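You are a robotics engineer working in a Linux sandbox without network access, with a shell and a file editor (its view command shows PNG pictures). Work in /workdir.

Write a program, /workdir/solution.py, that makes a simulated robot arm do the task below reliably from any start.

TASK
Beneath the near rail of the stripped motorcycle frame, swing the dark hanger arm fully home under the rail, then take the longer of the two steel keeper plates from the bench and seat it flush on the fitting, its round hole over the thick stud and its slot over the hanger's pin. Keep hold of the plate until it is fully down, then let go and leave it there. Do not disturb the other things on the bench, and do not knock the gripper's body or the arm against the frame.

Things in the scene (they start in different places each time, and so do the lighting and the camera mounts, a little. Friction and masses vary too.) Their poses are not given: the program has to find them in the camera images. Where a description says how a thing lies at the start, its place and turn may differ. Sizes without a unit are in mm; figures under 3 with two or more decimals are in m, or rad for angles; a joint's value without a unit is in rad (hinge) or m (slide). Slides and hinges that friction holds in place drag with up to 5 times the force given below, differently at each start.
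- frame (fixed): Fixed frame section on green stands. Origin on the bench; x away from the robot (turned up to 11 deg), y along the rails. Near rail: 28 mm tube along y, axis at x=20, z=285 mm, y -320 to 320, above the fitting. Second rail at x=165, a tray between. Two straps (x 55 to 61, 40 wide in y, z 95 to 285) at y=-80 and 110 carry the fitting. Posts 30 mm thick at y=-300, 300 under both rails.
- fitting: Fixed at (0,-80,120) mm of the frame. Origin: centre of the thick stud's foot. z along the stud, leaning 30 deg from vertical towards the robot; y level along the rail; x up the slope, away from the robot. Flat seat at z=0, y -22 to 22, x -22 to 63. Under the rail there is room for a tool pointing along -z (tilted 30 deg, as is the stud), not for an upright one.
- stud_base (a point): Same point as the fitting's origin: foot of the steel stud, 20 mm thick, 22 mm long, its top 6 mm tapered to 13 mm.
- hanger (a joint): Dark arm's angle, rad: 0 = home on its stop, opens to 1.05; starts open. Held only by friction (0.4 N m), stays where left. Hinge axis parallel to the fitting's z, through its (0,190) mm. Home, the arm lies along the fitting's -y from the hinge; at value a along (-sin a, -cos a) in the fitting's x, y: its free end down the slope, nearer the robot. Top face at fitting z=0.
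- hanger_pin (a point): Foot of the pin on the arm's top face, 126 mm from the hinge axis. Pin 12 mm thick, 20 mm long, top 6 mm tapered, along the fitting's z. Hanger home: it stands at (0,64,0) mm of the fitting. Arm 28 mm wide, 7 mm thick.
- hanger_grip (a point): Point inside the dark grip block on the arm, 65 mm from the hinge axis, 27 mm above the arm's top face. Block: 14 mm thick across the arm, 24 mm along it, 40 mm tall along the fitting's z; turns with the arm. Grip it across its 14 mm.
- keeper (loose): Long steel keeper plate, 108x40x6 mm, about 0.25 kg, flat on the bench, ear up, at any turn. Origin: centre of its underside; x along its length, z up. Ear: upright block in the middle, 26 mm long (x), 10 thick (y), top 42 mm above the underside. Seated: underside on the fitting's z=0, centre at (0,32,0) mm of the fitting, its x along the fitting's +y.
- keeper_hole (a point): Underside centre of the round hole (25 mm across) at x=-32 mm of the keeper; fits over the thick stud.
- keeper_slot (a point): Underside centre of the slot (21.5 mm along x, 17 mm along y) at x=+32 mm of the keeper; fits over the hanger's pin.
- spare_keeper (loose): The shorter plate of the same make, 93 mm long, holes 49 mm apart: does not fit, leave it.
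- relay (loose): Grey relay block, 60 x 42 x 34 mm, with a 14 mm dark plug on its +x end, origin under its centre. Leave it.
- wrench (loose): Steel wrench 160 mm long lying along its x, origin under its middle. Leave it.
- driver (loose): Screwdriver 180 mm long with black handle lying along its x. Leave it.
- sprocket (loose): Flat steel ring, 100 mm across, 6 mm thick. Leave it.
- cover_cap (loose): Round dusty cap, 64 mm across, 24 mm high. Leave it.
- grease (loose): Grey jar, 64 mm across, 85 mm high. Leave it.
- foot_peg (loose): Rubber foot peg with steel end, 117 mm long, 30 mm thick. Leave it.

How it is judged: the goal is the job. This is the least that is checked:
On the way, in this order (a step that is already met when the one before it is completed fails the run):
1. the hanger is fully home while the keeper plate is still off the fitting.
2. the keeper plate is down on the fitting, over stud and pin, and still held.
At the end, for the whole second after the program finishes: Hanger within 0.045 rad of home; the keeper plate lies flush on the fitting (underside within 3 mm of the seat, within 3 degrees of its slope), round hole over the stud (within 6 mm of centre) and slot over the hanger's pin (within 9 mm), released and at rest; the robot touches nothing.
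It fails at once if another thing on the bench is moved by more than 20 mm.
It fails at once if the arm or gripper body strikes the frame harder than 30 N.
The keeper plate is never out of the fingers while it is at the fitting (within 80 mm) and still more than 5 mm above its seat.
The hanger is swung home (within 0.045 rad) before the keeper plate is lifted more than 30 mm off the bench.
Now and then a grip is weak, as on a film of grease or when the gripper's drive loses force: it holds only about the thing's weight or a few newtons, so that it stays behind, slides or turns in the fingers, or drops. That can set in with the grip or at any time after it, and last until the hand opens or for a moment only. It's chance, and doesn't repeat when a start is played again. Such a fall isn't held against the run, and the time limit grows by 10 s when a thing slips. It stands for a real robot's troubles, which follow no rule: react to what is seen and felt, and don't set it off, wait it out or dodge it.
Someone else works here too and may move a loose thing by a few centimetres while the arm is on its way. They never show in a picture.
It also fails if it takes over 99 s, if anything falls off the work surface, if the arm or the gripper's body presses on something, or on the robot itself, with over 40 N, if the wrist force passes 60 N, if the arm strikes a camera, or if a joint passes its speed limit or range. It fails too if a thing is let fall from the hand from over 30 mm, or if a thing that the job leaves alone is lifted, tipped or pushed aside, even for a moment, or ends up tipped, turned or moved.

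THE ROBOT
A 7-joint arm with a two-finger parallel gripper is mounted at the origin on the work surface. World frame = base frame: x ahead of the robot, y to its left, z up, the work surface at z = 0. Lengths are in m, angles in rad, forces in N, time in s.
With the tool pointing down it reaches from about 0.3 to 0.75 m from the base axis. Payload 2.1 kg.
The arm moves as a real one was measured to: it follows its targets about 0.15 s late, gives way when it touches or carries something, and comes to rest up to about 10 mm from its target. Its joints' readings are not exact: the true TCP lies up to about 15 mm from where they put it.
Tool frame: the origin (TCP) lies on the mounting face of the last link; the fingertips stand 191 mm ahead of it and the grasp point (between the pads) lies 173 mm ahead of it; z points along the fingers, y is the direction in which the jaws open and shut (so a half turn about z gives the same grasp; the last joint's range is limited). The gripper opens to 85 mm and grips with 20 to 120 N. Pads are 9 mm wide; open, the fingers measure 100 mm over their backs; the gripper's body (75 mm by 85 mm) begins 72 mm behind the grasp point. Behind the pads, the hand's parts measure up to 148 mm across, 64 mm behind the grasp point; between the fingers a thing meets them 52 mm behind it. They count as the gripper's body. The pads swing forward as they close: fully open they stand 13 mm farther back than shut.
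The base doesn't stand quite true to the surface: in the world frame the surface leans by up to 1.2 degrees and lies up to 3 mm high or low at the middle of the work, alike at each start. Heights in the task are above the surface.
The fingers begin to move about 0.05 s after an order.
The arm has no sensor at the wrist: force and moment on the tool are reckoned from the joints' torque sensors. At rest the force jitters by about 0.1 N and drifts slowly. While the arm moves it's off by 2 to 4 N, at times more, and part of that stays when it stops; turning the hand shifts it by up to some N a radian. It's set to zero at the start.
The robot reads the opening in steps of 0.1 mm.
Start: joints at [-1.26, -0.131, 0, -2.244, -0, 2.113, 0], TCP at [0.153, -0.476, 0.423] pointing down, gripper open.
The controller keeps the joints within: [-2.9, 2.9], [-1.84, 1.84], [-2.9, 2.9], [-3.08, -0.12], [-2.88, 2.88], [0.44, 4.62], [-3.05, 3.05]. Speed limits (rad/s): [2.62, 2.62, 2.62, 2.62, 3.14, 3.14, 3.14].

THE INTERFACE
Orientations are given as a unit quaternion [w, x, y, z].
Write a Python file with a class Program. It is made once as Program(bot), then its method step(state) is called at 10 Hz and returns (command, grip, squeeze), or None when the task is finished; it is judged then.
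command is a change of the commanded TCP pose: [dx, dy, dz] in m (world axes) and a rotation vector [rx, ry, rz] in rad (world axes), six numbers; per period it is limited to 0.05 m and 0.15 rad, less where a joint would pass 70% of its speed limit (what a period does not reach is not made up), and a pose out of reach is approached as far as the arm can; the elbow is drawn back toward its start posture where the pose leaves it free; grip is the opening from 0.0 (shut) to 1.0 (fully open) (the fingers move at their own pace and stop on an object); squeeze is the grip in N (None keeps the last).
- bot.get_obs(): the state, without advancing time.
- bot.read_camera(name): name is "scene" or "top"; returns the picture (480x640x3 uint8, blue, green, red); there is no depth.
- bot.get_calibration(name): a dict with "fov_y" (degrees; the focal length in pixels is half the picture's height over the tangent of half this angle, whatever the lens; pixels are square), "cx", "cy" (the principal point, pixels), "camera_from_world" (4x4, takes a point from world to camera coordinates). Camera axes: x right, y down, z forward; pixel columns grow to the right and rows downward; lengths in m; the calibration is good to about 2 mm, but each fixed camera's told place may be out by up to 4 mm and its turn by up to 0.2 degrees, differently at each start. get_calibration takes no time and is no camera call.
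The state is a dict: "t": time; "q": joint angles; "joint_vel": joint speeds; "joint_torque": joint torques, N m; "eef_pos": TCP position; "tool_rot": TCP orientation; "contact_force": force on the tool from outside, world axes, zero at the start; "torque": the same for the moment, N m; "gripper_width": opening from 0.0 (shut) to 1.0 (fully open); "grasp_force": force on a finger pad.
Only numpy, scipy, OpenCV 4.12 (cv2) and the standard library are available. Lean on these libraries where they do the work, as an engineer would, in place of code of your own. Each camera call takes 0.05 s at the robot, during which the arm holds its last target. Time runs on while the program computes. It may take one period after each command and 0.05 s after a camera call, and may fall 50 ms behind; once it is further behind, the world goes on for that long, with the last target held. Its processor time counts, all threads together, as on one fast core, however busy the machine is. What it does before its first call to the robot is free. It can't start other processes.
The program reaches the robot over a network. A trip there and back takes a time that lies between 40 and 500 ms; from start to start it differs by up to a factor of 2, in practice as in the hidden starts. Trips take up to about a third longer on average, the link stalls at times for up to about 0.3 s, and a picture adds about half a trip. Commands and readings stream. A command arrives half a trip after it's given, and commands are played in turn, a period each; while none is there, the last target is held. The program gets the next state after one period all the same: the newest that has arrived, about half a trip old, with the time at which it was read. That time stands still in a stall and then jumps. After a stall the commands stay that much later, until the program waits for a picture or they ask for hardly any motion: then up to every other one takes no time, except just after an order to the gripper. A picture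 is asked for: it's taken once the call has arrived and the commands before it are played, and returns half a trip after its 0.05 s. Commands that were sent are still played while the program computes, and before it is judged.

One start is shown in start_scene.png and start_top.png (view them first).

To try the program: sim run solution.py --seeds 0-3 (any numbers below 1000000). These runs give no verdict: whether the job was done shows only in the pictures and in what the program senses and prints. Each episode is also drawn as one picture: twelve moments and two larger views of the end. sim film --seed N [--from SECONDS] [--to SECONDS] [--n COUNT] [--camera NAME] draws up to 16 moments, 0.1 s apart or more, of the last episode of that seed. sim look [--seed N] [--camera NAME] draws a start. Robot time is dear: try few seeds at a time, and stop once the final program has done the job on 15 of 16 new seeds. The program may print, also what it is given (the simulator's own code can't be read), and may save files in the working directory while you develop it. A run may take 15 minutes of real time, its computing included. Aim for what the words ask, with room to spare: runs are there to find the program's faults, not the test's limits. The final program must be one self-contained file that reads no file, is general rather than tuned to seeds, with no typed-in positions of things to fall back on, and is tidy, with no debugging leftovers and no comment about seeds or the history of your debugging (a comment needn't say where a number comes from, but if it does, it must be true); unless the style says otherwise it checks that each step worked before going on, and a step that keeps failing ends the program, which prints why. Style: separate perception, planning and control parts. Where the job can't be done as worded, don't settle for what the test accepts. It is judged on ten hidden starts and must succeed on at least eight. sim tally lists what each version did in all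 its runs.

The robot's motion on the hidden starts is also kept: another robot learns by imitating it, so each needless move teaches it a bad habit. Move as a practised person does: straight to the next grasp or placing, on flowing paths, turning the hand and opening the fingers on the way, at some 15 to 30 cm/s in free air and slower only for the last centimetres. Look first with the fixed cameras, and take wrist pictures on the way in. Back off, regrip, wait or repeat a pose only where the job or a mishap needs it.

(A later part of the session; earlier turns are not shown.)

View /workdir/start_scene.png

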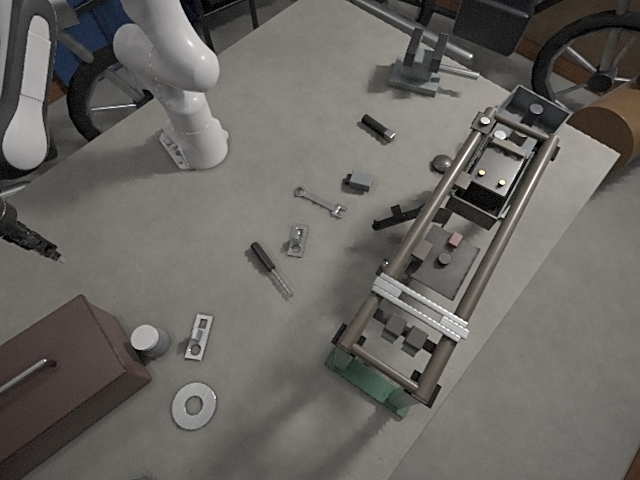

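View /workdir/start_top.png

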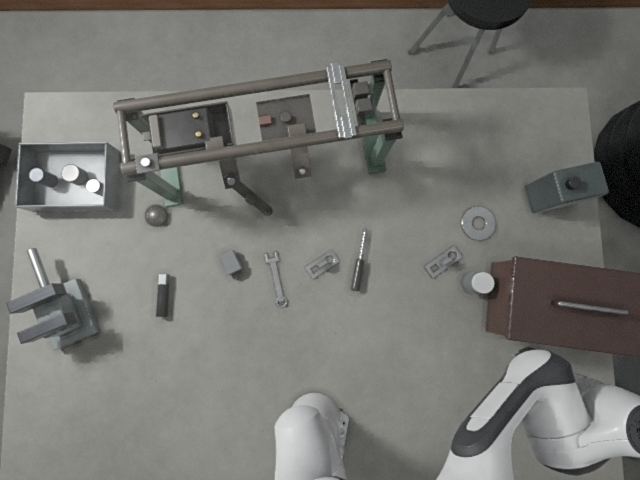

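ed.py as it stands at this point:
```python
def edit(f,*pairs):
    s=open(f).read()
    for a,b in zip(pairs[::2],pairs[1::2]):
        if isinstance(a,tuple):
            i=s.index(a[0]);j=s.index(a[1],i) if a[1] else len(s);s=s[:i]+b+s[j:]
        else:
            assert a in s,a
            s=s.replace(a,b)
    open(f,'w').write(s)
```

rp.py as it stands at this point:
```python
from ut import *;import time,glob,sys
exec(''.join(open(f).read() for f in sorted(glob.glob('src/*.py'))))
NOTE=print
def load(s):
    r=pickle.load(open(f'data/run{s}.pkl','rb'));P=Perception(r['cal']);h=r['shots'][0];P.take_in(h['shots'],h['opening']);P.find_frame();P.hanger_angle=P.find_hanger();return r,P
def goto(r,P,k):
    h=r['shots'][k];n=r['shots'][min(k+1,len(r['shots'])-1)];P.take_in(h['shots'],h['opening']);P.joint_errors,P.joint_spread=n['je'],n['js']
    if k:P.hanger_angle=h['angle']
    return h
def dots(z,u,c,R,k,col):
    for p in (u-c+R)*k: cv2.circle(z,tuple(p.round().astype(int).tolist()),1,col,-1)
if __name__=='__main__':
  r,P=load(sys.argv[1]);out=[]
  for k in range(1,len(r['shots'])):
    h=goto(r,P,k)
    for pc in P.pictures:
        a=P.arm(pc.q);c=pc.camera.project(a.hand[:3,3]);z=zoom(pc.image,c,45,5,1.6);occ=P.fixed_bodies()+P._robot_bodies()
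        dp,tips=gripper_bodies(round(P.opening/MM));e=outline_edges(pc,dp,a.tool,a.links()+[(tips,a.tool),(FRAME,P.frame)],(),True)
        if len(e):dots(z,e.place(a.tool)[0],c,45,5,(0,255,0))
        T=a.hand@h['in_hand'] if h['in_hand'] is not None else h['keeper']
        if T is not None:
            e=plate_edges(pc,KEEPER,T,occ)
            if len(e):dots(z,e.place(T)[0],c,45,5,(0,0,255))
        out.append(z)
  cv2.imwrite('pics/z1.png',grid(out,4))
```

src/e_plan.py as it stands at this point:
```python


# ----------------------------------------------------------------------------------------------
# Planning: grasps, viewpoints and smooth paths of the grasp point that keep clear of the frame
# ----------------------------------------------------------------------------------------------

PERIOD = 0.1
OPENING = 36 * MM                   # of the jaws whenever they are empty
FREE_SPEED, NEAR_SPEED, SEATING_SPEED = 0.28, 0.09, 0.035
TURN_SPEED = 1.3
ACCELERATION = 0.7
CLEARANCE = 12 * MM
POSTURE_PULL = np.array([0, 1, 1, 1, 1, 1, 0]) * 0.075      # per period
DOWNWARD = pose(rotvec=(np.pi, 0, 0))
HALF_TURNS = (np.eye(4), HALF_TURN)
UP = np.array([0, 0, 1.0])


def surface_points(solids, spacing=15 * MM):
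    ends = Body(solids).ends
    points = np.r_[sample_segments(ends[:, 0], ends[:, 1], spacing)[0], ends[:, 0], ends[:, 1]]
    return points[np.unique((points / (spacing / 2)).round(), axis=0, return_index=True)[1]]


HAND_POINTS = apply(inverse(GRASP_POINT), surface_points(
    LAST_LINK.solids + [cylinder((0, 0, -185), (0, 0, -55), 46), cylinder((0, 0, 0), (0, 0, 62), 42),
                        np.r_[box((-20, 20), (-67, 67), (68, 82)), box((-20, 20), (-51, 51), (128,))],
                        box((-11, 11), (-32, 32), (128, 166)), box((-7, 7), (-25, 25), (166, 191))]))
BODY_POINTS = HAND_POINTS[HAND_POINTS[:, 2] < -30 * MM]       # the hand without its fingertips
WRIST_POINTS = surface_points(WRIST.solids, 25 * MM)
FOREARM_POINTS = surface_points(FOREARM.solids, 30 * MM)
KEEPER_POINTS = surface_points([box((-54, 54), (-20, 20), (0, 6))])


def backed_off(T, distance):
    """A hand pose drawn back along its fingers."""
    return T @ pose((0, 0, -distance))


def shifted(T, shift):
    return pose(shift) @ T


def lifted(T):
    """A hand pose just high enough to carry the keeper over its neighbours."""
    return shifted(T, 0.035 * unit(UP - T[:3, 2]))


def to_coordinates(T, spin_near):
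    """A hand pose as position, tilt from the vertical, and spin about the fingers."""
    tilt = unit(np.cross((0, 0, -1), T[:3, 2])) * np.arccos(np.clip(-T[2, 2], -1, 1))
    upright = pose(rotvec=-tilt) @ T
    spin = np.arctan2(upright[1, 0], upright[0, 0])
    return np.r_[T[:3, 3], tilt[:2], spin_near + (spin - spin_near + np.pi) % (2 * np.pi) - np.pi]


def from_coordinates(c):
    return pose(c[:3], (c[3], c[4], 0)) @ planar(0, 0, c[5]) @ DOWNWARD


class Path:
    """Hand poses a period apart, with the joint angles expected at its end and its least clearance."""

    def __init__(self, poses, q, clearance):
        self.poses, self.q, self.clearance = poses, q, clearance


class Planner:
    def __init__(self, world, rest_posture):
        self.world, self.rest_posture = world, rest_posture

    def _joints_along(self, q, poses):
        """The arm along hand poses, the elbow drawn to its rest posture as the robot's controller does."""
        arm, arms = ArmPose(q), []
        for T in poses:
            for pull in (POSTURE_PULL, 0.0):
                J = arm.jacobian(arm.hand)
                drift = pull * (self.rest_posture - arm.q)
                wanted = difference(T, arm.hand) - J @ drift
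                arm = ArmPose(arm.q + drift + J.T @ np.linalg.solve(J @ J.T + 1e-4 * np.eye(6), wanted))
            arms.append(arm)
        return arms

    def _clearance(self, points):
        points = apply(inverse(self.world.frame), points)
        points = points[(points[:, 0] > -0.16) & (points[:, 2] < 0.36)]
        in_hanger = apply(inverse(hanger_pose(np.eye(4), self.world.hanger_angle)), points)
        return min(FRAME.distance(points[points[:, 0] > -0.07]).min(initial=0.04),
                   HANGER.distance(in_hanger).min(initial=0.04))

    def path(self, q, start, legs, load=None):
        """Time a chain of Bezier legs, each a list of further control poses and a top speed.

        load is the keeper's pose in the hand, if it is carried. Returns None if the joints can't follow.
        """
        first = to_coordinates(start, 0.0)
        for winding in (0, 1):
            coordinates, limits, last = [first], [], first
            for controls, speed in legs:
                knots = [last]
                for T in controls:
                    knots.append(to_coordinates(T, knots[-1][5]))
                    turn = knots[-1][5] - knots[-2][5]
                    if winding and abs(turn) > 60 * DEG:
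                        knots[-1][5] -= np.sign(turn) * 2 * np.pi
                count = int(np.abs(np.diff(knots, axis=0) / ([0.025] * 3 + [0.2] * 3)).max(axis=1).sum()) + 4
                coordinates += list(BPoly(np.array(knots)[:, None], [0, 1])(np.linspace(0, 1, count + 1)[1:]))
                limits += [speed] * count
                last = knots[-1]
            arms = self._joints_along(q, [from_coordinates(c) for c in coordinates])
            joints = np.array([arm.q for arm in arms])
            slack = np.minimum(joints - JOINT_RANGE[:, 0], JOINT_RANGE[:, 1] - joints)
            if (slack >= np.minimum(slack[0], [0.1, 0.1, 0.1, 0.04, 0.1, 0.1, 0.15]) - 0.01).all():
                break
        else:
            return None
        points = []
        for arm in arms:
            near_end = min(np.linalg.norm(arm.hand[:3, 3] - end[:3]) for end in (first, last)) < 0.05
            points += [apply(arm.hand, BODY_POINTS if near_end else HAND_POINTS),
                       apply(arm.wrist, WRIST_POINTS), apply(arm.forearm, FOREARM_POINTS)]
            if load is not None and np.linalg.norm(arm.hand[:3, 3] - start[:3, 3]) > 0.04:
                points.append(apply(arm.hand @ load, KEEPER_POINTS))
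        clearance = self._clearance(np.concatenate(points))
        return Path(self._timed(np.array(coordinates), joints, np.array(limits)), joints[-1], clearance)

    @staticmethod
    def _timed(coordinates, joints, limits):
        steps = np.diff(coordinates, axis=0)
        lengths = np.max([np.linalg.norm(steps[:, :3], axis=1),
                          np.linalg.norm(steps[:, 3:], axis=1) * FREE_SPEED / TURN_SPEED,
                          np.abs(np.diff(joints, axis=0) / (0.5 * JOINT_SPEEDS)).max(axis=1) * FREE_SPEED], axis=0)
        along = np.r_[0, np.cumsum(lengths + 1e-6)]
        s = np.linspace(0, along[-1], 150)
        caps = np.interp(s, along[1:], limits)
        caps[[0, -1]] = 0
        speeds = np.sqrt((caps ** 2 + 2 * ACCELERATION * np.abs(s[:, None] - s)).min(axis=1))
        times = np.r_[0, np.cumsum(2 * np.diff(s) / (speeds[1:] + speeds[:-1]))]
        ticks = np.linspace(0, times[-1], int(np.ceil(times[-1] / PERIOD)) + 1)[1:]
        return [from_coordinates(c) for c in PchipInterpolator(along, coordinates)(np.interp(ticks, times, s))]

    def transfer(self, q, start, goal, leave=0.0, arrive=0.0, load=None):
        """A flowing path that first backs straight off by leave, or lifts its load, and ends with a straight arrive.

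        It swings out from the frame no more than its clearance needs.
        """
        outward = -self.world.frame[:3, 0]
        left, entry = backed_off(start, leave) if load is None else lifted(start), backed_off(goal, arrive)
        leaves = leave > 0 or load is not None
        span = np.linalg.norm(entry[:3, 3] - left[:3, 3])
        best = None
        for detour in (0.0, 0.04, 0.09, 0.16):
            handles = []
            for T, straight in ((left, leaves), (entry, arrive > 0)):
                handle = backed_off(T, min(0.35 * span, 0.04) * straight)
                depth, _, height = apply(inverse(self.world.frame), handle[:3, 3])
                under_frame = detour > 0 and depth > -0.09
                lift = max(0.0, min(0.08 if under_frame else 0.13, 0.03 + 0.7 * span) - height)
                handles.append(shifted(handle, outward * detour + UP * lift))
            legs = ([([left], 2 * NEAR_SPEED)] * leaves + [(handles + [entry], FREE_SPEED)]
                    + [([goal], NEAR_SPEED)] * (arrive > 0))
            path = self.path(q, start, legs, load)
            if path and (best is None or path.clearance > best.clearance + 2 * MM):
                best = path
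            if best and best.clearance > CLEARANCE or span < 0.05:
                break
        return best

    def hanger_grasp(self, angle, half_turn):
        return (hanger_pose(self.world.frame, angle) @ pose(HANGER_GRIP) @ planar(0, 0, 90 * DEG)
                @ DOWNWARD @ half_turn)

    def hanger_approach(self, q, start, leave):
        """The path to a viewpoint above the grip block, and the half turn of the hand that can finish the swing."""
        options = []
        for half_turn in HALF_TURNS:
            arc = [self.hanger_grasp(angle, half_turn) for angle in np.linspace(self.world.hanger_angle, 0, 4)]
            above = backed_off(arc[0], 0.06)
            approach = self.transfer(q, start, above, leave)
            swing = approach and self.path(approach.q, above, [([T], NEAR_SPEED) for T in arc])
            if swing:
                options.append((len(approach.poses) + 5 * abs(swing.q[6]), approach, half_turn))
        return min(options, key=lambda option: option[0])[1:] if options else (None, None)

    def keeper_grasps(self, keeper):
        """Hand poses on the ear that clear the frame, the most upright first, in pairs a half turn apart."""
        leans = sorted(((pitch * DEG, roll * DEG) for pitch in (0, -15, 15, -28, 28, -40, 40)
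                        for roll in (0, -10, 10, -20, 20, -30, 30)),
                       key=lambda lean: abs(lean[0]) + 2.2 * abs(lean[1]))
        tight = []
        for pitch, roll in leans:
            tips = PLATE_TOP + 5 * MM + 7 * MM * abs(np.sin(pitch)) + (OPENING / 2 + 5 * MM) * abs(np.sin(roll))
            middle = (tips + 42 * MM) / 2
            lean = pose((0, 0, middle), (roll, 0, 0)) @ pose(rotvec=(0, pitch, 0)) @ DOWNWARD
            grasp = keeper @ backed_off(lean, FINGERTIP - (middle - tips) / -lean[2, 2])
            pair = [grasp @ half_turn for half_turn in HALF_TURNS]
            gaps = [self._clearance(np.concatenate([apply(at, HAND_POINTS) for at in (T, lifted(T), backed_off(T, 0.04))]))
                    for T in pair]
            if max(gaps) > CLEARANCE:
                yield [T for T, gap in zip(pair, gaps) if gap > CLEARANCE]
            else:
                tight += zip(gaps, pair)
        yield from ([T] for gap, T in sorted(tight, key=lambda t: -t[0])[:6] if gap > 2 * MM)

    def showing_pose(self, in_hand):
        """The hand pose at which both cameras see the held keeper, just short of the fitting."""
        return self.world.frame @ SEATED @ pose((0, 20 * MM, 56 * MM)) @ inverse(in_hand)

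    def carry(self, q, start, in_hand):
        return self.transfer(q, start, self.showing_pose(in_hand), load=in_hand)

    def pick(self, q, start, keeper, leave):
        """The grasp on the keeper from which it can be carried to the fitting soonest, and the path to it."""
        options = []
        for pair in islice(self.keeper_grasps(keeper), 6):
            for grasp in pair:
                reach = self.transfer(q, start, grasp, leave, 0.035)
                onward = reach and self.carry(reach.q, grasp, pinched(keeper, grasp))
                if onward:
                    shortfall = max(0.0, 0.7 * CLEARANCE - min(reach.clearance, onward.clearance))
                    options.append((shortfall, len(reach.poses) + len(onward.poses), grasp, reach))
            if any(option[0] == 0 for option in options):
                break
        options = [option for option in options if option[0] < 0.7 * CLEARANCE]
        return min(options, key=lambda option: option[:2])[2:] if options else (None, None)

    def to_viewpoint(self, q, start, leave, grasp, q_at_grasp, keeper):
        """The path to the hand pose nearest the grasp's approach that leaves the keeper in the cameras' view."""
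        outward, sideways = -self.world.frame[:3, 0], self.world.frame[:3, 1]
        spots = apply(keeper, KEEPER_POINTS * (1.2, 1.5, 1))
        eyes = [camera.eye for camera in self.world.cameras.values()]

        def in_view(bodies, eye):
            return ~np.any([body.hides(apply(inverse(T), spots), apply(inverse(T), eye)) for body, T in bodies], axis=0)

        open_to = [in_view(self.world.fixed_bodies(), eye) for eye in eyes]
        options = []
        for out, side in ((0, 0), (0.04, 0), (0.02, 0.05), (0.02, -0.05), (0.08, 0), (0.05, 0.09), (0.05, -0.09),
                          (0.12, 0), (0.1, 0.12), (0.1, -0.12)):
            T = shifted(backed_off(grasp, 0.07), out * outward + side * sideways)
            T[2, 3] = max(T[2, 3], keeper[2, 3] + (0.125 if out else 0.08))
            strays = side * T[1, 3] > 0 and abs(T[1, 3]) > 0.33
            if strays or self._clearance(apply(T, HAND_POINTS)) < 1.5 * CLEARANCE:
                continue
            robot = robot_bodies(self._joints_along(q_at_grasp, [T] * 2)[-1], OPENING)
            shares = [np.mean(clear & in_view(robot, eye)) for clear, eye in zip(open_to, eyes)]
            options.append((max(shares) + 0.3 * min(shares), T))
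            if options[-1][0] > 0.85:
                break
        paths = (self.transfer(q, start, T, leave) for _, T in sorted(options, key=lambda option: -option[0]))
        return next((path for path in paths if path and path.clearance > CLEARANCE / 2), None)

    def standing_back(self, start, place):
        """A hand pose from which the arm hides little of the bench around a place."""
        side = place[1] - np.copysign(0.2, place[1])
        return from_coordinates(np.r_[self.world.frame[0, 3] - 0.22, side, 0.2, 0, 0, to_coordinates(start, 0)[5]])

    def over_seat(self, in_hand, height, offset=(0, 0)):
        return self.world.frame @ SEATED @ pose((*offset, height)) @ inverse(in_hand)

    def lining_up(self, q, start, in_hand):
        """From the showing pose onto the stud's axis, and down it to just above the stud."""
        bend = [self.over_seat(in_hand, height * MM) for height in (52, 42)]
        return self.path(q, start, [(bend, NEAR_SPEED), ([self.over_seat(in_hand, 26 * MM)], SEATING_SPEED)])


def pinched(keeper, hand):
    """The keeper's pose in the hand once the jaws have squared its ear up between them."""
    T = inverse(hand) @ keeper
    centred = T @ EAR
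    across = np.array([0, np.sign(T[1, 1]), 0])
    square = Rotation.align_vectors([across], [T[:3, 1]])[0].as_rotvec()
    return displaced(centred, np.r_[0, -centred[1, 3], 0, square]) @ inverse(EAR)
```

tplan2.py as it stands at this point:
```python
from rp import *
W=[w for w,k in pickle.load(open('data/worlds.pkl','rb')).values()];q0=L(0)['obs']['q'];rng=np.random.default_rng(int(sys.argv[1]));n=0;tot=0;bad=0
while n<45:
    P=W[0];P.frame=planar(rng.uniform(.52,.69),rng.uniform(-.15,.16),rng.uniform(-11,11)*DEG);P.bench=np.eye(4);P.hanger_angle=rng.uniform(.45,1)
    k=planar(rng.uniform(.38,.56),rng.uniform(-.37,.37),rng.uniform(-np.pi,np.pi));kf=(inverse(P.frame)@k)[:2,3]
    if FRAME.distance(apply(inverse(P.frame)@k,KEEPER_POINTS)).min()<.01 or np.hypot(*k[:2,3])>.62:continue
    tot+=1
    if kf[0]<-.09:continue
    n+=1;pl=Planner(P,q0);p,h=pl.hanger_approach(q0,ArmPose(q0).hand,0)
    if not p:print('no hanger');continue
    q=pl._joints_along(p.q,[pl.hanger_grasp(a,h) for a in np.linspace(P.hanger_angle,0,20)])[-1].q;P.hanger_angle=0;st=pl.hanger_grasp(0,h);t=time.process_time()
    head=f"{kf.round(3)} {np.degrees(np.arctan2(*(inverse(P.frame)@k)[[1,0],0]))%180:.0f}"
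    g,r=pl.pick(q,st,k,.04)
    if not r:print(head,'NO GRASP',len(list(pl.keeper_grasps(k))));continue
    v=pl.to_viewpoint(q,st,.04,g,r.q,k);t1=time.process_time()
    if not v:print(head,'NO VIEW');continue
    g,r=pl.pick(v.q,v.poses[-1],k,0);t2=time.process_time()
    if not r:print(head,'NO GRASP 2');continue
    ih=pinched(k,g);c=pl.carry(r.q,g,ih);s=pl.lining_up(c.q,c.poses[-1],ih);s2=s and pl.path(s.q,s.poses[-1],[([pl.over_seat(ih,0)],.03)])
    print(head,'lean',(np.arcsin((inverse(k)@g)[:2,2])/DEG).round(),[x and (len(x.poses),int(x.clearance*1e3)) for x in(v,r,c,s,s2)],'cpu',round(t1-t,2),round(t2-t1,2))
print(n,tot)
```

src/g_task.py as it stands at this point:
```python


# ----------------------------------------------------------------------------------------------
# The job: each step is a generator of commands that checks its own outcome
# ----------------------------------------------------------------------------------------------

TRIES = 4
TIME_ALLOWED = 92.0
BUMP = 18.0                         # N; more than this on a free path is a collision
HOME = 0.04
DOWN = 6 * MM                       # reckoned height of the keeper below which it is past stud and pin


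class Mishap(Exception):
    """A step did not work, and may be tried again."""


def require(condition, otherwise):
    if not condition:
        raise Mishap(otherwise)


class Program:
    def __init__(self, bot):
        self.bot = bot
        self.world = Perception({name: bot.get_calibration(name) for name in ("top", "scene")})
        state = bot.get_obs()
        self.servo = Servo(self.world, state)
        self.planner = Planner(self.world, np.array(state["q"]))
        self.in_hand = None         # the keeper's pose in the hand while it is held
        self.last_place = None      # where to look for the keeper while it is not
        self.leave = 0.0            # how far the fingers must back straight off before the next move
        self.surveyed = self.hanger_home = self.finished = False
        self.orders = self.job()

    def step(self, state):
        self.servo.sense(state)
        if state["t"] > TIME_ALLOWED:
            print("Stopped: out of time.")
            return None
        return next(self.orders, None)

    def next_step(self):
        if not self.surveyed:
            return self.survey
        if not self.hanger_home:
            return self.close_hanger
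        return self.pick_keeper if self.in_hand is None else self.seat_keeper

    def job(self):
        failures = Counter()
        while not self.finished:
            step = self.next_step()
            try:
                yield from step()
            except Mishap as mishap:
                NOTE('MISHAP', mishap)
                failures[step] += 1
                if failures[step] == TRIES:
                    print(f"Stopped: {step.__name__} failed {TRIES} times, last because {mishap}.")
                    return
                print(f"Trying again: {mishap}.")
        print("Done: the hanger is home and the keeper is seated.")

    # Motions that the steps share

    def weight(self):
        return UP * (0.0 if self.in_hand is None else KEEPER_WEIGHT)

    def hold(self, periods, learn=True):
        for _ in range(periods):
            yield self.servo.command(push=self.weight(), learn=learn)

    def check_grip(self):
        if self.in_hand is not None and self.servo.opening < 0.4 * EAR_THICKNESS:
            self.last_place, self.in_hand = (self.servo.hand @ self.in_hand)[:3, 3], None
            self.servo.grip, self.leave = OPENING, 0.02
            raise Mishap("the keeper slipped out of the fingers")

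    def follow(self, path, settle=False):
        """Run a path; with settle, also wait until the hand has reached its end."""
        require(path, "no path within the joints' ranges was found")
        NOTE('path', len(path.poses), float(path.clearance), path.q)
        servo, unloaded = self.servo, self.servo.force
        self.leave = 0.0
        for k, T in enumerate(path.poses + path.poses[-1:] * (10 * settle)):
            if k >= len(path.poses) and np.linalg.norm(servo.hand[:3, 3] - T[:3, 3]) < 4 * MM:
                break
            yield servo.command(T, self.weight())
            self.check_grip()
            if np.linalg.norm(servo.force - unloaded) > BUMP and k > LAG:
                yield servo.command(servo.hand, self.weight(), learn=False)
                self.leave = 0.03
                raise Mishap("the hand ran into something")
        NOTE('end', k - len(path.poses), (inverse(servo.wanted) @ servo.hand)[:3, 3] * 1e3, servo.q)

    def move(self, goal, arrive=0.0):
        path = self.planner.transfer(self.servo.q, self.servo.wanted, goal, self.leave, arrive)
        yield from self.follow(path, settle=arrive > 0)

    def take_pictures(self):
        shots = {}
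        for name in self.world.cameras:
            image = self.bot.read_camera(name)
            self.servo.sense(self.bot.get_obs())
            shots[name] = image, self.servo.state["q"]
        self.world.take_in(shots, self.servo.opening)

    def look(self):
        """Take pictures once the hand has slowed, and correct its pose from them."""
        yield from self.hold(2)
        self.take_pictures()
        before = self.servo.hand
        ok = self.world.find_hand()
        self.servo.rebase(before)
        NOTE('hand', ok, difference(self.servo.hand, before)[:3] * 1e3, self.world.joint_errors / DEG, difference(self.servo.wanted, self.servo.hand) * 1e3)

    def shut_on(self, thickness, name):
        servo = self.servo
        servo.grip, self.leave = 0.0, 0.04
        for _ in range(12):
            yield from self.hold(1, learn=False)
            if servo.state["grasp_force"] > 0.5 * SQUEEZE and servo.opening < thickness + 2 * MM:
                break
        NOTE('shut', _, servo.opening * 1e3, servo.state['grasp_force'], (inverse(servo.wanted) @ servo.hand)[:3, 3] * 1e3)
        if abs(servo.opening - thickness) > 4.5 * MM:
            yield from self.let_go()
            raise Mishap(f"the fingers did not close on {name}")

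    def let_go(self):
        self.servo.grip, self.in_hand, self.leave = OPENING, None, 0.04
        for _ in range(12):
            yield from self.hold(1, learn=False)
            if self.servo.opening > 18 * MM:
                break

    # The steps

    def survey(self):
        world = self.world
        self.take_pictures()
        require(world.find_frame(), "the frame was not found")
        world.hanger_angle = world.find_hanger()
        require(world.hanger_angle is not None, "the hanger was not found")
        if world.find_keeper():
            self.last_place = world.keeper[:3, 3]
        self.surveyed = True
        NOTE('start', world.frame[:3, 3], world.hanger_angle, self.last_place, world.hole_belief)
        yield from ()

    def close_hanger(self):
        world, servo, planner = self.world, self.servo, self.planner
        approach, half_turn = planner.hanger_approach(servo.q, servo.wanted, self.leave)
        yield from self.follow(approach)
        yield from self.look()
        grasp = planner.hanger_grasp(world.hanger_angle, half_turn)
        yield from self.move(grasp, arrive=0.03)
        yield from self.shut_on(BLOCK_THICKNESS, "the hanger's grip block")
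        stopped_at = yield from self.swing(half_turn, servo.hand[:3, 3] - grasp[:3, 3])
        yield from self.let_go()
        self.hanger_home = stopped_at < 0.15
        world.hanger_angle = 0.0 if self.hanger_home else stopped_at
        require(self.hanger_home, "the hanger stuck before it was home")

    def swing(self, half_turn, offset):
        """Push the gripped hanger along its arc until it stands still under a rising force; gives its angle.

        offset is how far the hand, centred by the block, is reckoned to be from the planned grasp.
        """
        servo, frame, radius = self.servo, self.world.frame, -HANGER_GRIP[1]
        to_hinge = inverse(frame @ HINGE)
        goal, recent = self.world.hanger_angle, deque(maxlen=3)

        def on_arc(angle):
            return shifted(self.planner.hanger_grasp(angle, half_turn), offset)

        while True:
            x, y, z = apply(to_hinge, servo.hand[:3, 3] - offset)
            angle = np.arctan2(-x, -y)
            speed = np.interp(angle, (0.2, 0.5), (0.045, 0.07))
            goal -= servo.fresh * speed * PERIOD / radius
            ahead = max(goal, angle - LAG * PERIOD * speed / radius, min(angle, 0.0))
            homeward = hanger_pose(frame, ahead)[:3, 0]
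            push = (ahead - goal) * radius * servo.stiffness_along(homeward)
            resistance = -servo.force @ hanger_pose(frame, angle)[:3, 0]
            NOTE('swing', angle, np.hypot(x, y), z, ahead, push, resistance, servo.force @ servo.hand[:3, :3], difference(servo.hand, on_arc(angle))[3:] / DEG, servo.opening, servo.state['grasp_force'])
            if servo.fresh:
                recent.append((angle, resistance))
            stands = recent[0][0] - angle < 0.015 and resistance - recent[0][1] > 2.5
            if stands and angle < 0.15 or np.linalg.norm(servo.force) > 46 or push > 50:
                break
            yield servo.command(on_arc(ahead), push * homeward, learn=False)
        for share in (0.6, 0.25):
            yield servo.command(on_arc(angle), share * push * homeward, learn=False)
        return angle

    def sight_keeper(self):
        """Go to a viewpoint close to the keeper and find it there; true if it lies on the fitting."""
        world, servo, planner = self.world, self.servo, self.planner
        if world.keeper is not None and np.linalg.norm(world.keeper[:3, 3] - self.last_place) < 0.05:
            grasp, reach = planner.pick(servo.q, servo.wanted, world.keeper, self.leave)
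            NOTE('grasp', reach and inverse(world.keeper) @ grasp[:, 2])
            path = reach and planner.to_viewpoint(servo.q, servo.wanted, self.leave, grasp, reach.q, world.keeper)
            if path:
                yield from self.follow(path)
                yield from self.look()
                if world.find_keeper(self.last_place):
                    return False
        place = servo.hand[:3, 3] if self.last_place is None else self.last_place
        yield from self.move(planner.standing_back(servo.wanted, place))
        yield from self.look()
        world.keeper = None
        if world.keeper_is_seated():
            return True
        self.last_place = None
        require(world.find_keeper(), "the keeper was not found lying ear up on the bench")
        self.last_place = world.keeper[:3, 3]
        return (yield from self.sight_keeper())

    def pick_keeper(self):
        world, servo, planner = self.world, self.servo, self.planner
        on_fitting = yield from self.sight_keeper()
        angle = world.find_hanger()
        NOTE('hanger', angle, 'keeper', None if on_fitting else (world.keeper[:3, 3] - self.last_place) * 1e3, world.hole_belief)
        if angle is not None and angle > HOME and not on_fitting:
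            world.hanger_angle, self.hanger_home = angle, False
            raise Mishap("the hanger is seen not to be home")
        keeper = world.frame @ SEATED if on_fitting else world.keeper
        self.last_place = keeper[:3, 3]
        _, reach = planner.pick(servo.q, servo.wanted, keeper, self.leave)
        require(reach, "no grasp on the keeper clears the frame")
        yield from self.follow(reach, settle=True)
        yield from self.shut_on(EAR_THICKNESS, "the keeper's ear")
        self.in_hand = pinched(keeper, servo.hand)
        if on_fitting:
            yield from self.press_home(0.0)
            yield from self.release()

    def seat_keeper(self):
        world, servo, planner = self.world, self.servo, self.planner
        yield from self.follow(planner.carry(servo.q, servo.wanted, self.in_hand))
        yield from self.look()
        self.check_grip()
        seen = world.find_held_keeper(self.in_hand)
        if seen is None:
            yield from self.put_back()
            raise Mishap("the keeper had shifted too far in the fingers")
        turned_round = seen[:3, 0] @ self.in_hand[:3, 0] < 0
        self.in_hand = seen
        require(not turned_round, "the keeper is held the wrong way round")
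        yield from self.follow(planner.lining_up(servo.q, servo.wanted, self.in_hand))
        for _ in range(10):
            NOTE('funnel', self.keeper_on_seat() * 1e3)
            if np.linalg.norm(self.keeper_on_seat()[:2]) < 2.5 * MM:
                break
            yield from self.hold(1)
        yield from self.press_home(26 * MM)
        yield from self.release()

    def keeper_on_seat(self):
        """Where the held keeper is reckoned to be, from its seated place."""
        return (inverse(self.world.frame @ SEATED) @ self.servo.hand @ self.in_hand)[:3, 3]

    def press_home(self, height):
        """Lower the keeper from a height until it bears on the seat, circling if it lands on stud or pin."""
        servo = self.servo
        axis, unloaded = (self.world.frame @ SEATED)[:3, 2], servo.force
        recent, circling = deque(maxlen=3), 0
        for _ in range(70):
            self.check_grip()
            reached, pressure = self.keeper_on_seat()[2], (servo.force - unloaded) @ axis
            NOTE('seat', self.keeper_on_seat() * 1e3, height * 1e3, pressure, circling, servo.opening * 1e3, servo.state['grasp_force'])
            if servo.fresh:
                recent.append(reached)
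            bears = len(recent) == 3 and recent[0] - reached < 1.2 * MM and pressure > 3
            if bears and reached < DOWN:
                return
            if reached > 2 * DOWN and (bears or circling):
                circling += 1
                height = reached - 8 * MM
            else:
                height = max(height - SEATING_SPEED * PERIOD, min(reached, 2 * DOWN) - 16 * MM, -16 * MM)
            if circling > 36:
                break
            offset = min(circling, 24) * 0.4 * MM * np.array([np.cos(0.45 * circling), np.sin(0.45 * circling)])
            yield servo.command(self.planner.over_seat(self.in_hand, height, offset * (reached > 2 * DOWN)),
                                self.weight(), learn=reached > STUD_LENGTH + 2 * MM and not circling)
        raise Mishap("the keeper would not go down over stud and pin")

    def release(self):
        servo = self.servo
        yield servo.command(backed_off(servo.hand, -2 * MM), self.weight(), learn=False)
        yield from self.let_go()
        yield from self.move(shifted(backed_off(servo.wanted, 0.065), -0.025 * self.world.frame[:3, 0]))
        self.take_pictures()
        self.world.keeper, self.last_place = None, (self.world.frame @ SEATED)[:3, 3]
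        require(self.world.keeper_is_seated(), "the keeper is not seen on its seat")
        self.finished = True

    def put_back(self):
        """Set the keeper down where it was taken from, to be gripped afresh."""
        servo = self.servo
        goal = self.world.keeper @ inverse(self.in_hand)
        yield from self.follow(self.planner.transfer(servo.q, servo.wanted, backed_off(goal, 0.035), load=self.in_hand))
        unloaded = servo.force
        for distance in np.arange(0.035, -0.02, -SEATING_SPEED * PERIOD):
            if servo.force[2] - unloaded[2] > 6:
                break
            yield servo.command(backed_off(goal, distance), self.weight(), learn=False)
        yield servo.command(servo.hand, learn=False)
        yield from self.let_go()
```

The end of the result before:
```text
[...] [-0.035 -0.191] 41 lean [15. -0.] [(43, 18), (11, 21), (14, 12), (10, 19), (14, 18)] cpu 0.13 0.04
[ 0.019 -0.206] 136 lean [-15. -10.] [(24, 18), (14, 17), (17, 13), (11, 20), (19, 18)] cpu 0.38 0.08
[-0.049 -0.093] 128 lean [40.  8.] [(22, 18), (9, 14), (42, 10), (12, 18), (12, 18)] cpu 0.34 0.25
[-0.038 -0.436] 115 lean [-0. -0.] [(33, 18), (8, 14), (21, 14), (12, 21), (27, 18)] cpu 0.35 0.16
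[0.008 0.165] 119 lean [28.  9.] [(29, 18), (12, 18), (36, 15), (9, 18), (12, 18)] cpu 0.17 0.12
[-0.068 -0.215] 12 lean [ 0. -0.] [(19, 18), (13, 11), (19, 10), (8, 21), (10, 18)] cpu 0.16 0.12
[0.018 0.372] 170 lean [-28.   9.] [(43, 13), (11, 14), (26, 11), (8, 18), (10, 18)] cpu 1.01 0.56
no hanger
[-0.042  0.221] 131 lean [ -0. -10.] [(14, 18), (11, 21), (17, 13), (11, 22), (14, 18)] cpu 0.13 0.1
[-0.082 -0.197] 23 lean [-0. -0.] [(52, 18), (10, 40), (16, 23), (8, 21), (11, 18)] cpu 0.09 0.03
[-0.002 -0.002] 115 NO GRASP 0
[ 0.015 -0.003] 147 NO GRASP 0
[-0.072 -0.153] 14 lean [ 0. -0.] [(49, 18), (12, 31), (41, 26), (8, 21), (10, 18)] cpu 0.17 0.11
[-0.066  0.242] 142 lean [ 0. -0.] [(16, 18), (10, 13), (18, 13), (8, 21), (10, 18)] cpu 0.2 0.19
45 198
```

```bash
cd /workdir; python3 - <<'E'
from ed import edit
edit('src/e_plan.py',"(0, -15, 15, -28, 28, -40, 40)","(0, -15, 15, -28, 28, -40, 40, -50, 50)","(0, -10, 10, -20, 20, -30, 30))","(0, -10, 10, -20, 20, -30, 30, -40, 40))",
('            gaps = [self._clearance(np','            if max(gaps)'),'''            gaps = [self._clearance(apply(T, HAND_POINTS)) for T in pair]
            if max(gaps) < 2 * MM:
                continue
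            for k, T in enumerate(pair):
                later = np.r_[apply(lifted(T), HAND_POINTS), apply(backed_off(T, 0.04), HAND_POINTS)]
                seated = apply(self.over_seat(pinched(keeper, T), 0.0), BODY_POINTS)
                gaps[k] = min(gaps[k], self._clearance(later), self._clearance(seated) + CLEARANCE / 2)
''')
E
cat > t7.py <<'E'
from rp import *
P=next(iter(pickle.load(open('data/worlds.pkl','rb')).values()))[0];q0=L(0)['obs']['q'];rng=np.random.default_rng(1);N=[]
for n in range(300):
    f=(rng.uniform(.51,.70),rng.uniform(-.16,.17),rng.uniform(-11,11)*DEG);P.frame=planar(*f);P.bench=np.eye(4);P.hanger_angle=rng.uniform(.45,1.05);pl=Planner(P,q0)
    p,h=pl.hanger_approach(q0,ArmPose(q0).hand,0)
    if not p:
        print(np.round(f,2),round(P.hanger_angle,2))
        for h in HALF_TURNS:
            T=backed_off(pl.hanger_grasp(P.hanger_angle,h),.06);a,b=to_coordinates(ArmPose(q0).hand,0),0;b=to_coordinates(T,a[5])
            Q=np.array([x.q for x in pl._joints_along(q0,[from_coordinates(a+(b-a)*u) for u in np.linspace(0,1,30)]+[pl.hanger_grasp(a,h) for a in np.linspace(P.hanger_angle,0,9)])]);print('  ',Q.min(0).round(2),Q.max(0).round(2),bool(pl.transfer(q0,ArmPose(q0).hand,T)))
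    else:
        s=pl.transfer(p.q,p.poses[-1],pl.hanger_grasp(P.hanger_angle,h),0,.03);N.append((len(p.poses),len(s.poses) if s else 99))
print(np.percentile(N,[50,90,97,100],axis=0))
E
OMP_NUM_THREADS=1 python3 t7.py; OMP_NUM_THREADS=1 python3 tplan2.py 0 | grep -E "NO|no|50|-40\. *[-0-9]*4|3[0-9]\.\]"
```

```text
[0.52 0.11 0.11] 1.0
   [-1.26 -0.94  0.   -3.12 -0.39  2.11 -1.  ] [ 0.04 -0.12  1.38 -2.25  0.43  3.29  0.  ] False
   [-1.26 -0.97  0.   -3.09 -0.1   2.11  0.  ] [-0.18 -0.13  1.57 -2.25  0.85  3.29  2.51] False
[0.52 0.16 0.06] 1.02
   [-1.26 -0.98  0.   -3.11 -0.71  2.11 -0.56] [ 0.01 -0.12  1.65 -2.25  0.43  3.2   0.27] False
   [-1.26 -1.02  0.   -3.08 -0.32  2.11  0.  ] [-0.22 -0.13  1.75 -2.25  0.81  3.2   2.92] False
[0.53 0.16 0.07] 0.95
   [-1.41 -0.93  0.   -3.09 -0.63  2.11 -0.66] [-0.   -0.12  1.75 -2.25  0.42  3.2   0.18] False
   [-1.31 -0.97  0.   -3.06 -0.32  2.11  0.  ] [-0.24 -0.13  1.81 -2.25  0.79  3.21  2.85] False
[ 0.59 -0.07 -0.06] 1.05
   [-1.26 -0.54 -0.4  -2.88  0.    2.11 -1.59] [ 0.5   0.09  0.43 -2.25  0.61  3.28  0.  ] True
   [-1.26 -0.56 -0.39 -2.86  0.    2.11  0.  ] [ 0.5   0.09  0.73 -2.25  0.78  3.28  2.32] True
[ 0.54  0.16 -0.09] 0.99
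   [-1.49 -0.93  0.   -3.07 -0.65  2.11 -0.47] [-0.1  -0.13  1.87 -2.25  0.39  3.07  0.56] False
   [-1.36 -0.97  0.   -3.05 -0.28  2.11  0.  ] [-0.32 -0.13  1.84 -2.25  0.73  3.1   3.09] False
[0.52 0.12 0.18] 0.95
   [-1.26 -0.91  0.   -3.1  -0.21  2.11 -1.23] [ 0.08 -0.09  1.26 -2.25  0.44  3.3   0.  ] False
   [-1.26 -0.94  0.   -3.07  0.    2.11  0.  ] [-0.15 -0.09  1.5  -2.25  0.87  3.31  2.26] False
[ 0.51  0.05 -0.1 ] 1.02
   [-1.26 -0.89  0.   -3.1  -0.62  2.11 -0.67] [-0.11 -0.13  1.39 -2.25  0.37  3.24  0.12] False
   [-1.26 -0.92  0.   -3.07 -0.26  2.11  0.  ] [-0.31 -0.13  1.53 -2.25  0.76  3.24  2.85] False
[0.58 0.01 0.11] 0.92
   [-1.26 -0.64 -0.09 -2.94  0.    2.11 -1.71] [ 0.28  0.05  0.3  -2.25  0.59  3.31  0.  ] True
   [-1.26 -0.65 -0.13 -2.92  0.    2.11  0.  ] [ 0.31  0.05  0.63 -2.25  0.82  3.31  2.  ] True
[0.53 0.12 0.04] 1.04
   [-1.26 -0.92  0.   -3.09 -0.68  2.11 -0.66] [-0.02 -0.11  1.63 -2.25  0.42  3.23  0.15] False
   [-1.26 -0.95  0.   -3.07 -0.34  2.11  0.  ] [-0.25 -0.13  1.73 -2.25  0.8   3.23  2.88] False
[[28. 10.]
 [34. 20.]
 [36. 26.]
 [37. 34.]]
[-0.004 -0.028] 179 lean [50. -0.] [(28, 18), (14, 23), (24, 15), (8, 18), (10, 15)] cpu 1.06 0.17
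[-0.083  0.161] 50 lean [15. -0.] [(14, 18), (10, 17), (16, 17), (8, 19), (10, 18)] cpu 0.09 0.08
[0.01  0.019] 82 NO GRASP 0
[0.   0.04] 150 NO GRASP 7
[-0.038 -0.091] 85 lean [ 15. -38.] [(16, 18), (8, 12), (12, 12), (8, 22), (10, 18)] cpu 0.44 0.36
[ 0.014 -0.112] 139 NO GRASP 7
[-0.049 -0.093] 128 lean [50. -0.] [(19, 18), (12, 19), (44, 17), (10, 18), (10, 18)] cpu 0.14 0.13
no hanger
[-0.002 -0.002] 115 NO GRASP 0
[ 0.015 -0.003] 147 NO GRASP 2
```

```bash
cd /workdir; python3 - <<'E'
from ed import edit
edit('src/e_plan.py',('    def hanger_grasp','    def keeper_grasps'),'''    def hanger_approach(self, q, start, leave):
        """The path to a viewpoint above the grip block, and the hand's pose in the hanger for the swing.

        Leaning the hand towards the hinge helps where the wrist would be straight or the elbow folded.
        """
        options = []
        for lean, half_turn in product((0.0, 18 * DEG), HALF_TURNS):
            grip = pose(HANGER_GRIP, (-lean, 0, 0)) @ planar(0, 0, 90 * DEG) @ DOWNWARD @ half_turn
            arc = [hanger_pose(self.world.frame, angle) @ grip for angle in np.linspace(self.world.hanger_angle, 0, 3)]
            above = backed_off(arc[0], 0.06)
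            approach = self.transfer(q, start, above, leave)
            swing = approach and self.path(approach.q, above, [([T], NEAR_SPEED) for T in arc])
            if swing and min(approach.clearance, swing.clearance) > CLEARANCE / 2:
                cost = len(approach.poses) + len(swing.poses) + 3 * abs(swing.q[6]) + 4 * (lean > 0)
                options.append((cost, approach, grip))
        return min(options, key=lambda option: option[0])[1:] if options else (None, None)

''',"for end in (first, last)) < 0.05","for end in (first, last)) < 0.05")
edit('src/g_task.py',"approach, half_turn = ","approach, grip = ","planner.hanger_grasp(world.hanger_angle, half_turn)","hanger_pose(world.frame, world.hanger_angle) @ grip","self.swing(half_turn,","self.swing(grip,","def swing(self, half_turn,","def swing(self, grip,","self.planner.hanger_grasp(angle, half_turn)","hanger_pose(frame, angle) @ grip")
import re
for f in('t7.py','tplan2.py','tplan.py'):
    s=open(f).read();s=re.sub(r'pl\.hanger_grasp\(([^,]*),h\)',r'(hanger_pose(P.frame,\1)@h)',s);open(f,'w').write(s)
s=open('t7.py').read();a=s.index('        for h in HALF');b=s.index('    else:');s=s[:a]+s[b:];s=s.replace("else 99))","else 99,abs(h[1,2])>.1))")+"print(np.mean(N,0))";open('t7.py','w').write(s)
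E
OMP_NUM_THREADS=1 python3 t7.py
```

```text
[ 0.61  0.15 -0.14] 1.02
[ 0.65 -0.07 -0.01] 1.04
[0.63 0.1  0.04] 1.0
[0.67 0.01 0.  ] 0.9
[0.54 0.11 0.07] 0.92
[ 0.56 -0.16  0.06] 0.88
[ 0.67 -0.07 -0.11] 0.83
[0.64 0.14 0.13] 0.98
[ 0.53  0.05 -0.05] 0.89
[ 0.63 -0.02  0.14] 0.83
[ 0.56 -0.06 -0.07] 0.8
[0.69 0.1  0.11] 0.91
[ 0.61  0.1  -0.08] 0.91
[ 0.57  0.12 -0.14] 0.89
[ 0.55 -0.03 -0.1 ] 0.95
[0.58 0.16 0.05] 0.87
[ 0.61 -0.06 -0.04] 1.01
[ 0.65 -0.01 -0.11] 0.99
[0.67 0.04 0.12] 0.83
[ 0.62 -0.03  0.11] 0.81
[ 0.66 -0.08 -0.16] 1.03
[0.61 0.1  0.01] 0.82
[ 0.52 -0.1   0.07] 0.79
[0.6  0.16 0.17] 0.93
[ 0.53 -0.04 -0.16] 0.81
[ 0.67 -0.14 -0.16] 1.03
[ 0.6  -0.13  0.05] 0.82
[0.52 0.11 0.11] 1.0
[0.52 0.16 0.06] 1.02
[ 0.63 -0.08 -0.04] 1.02
[ 0.52 -0.13 -0.09] 0.8
[ 0.66 -0.07 -0.08] 0.94
[ 0.65 -0.12  0.12] 0.95
[ 0.55  0.1  -0.09] 1.0
[ 0.67 -0.14  0.13] 0.94
[ 0.59  0.05 -0.05] 0.86
[0.53 0.16 0.07] 0.95
[0.58 0.15 0.12] 1.04
[ 0.55 -0.   -0.04] 0.82
[ 0.56 -0.13 -0.01] 0.83
[ 0.64 -0.01 -0.03] 0.87
[ 0.65  0.02 -0.03] 1.0
[ 0.67 -0.09 -0.13] 1.0
[ 0.65 -0.03 -0.08] 1.03
[0.56 0.08 0.18] 0.91
[0.63 0.1  0.15] 0.99
[ 0.57  0.02 -0.05] 0.98
[0.55 0.03 0.11] 1.01
[ 0.68 -0.12  0.11] 0.86
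[ 0.59 -0.15 -0.13] 0.9
[ 0.53 -0.06 -0.09] 0.9
[ 0.59  0.07 -0.07] 0.81
[ 0.65 -0.12 -0.07] 1.02
[ 0.69  0.17 -0.18] 0.95
[0.69 0.14 0.08] 0.86
[ 0.55 -0.13  0.16] 0.9
[ 0.54  0.11 -0.08] 0.83
[ 0.52 -0.14 -0.16] 0.95
[ 0.6  -0.09 -0.03] 0.97
[ 0.61 -0.04  0.14] 1.0
[0.63 0.16 0.09] 0.95
[ 0.55 -0.15  0.1 ] 1.02
[ 0.63 -0.04  0.02] 0.99
[0.67 0.14 0.17] 0.8
[ 0.63  0.12 -0.11] 0.81
[ 0.61 -0.01  0.03] 0.94
[ 0.56 -0.12 -0.02] 0.93
[ 0.69 -0.04 -0.08] 0.88
[ 0.62  0.05 -0.03] 0.98
[ 0.67  0.15 -0.02] 0.89
[ 0.59 -0.07  0.06] 1.02
[ 0.66 -0.07 -0.1 ] 0.91
[ 0.64  0.12 -0.14] 0.97
[ 0.59 -0.07 -0.06] 1.05
[ 0.69 -0.13 -0.07] 0.88
[ 0.52 -0.15 -0.17] 0.97
[ 0.54 -0.14  0.14] 0.97
[ 0.65  0.07 -0.12] 0.95
[ 0.59 -0.12  0.02] 0.82
[ 0.62 -0.14  0.05] 0.9
[0.68 0.16 0.08] 0.97
[ 0.67 -0.08  0.12] 0.84
[ 0.66 -0.03 -0.02] 1.0
[ 0.52 -0.11  0.18] 1.0
[ 0.54  0.16 -0.09] 0.99
[ 0.69  0.1  -0.04] 0.96
[ 0.57 -0.05 -0.12] 1.03
[ 0.66 -0.01 -0.09] 1.03
[ 0.59 -0.09 -0.03] 0.88
[ 0.66 -0.12  0.17] 0.85
[0.52 0.12 0.18] 0.95
[ 0.51 -0.    0.03] 0.98
[ 0.61 -0.13  0.17] 1.02
[ 0.6  -0.14  0.13] 0.9
[ 0.64 -0.12  0.07] 0.84
[0.51 0.01 0.09] 0.91
[0.64 0.13 0.1 ] 1.0
[0.56 0.08 0.14] 0.97
[ 0.6   0.07 -0.06] 1.01
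[ 0.67 -0.06 -0.18] 0.91
[ 0.56 -0.05  0.03] 1.05
[ 0.57 -0.01  0.05] 0.86
[0.55 0.04 0.02] 0.85
[ 0.53 -0.12  0.18] 0.94
[0.65 0.05 0.02] 0.86
[ 0.51  0.05 -0.1 ] 1.02
[ 0.58 -0.12 -0.02] 1.04
[0.62 0.03 0.19] 0.98
[ 0.6   0.12 -0.02] 0.81
[ 0.53 -0.07  0.17] 0.84
[0.58 0.01 0.11] 0.92
[ 0.67 -0.06 -0.1 ] 0.83
[ 0.69 -0.09 -0.01] 1.0
[ 0.56 -0.08  0.19] 0.99
[ 0.66 -0.07 -0.01] 0.8
[ 0.69 -0.15  0.14] 1.03
[0.65 0.   0.07] 1.01
[0.63 0.05 0.19] 0.81
[ 0.65 -0.11 -0.05] 0.96
[ 0.59 -0.04  0.13] 1.02
[ 0.67 -0.01  0.13] 0.89
[ 0.61 -0.1  -0.1 ] 0.87
[0.55 0.02 0.12] 0.84
[ 0.55 -0.06 -0.01] 0.93
[0.67 0.13 0.02] 0.89
[ 0.65  0.16 -0.1 ] 0.79
[ 0.58 -0.02  0.17] 0.86
[ 0.65  0.17 -0.1 ] 0.81
[ 0.53 -0.11  0.08] 0.95
[0.63 0.03 0.11] 1.02
[ 0.69  0.11 -0.03] 0.91
[ 0.55  0.14 -0.08] 1.04
[ 0.55 -0.07  0.15] 1.01
[ 0.54 -0.01 -0.03] 0.95
[ 0.64 -0.03  0.11] 0.81
[ 0.55  0.1  -0.01] 0.98
[ 0.64 -0.11  0.1 ] 0.8
[ 0.63 -0.15  0.17] 0.83
[0.52 0.01 0.03] 0.81
[ 0.62  0.06 -0.03] 0.9
[0.53 0.12 0.04] 1.04
[[29.    8.    1.  ]
 [34.    9.    1.  ]
 [34.26 11.    1.  ]
 [36.   13.    1.  ]]
[29.1006  8.2264  0.5283]
```

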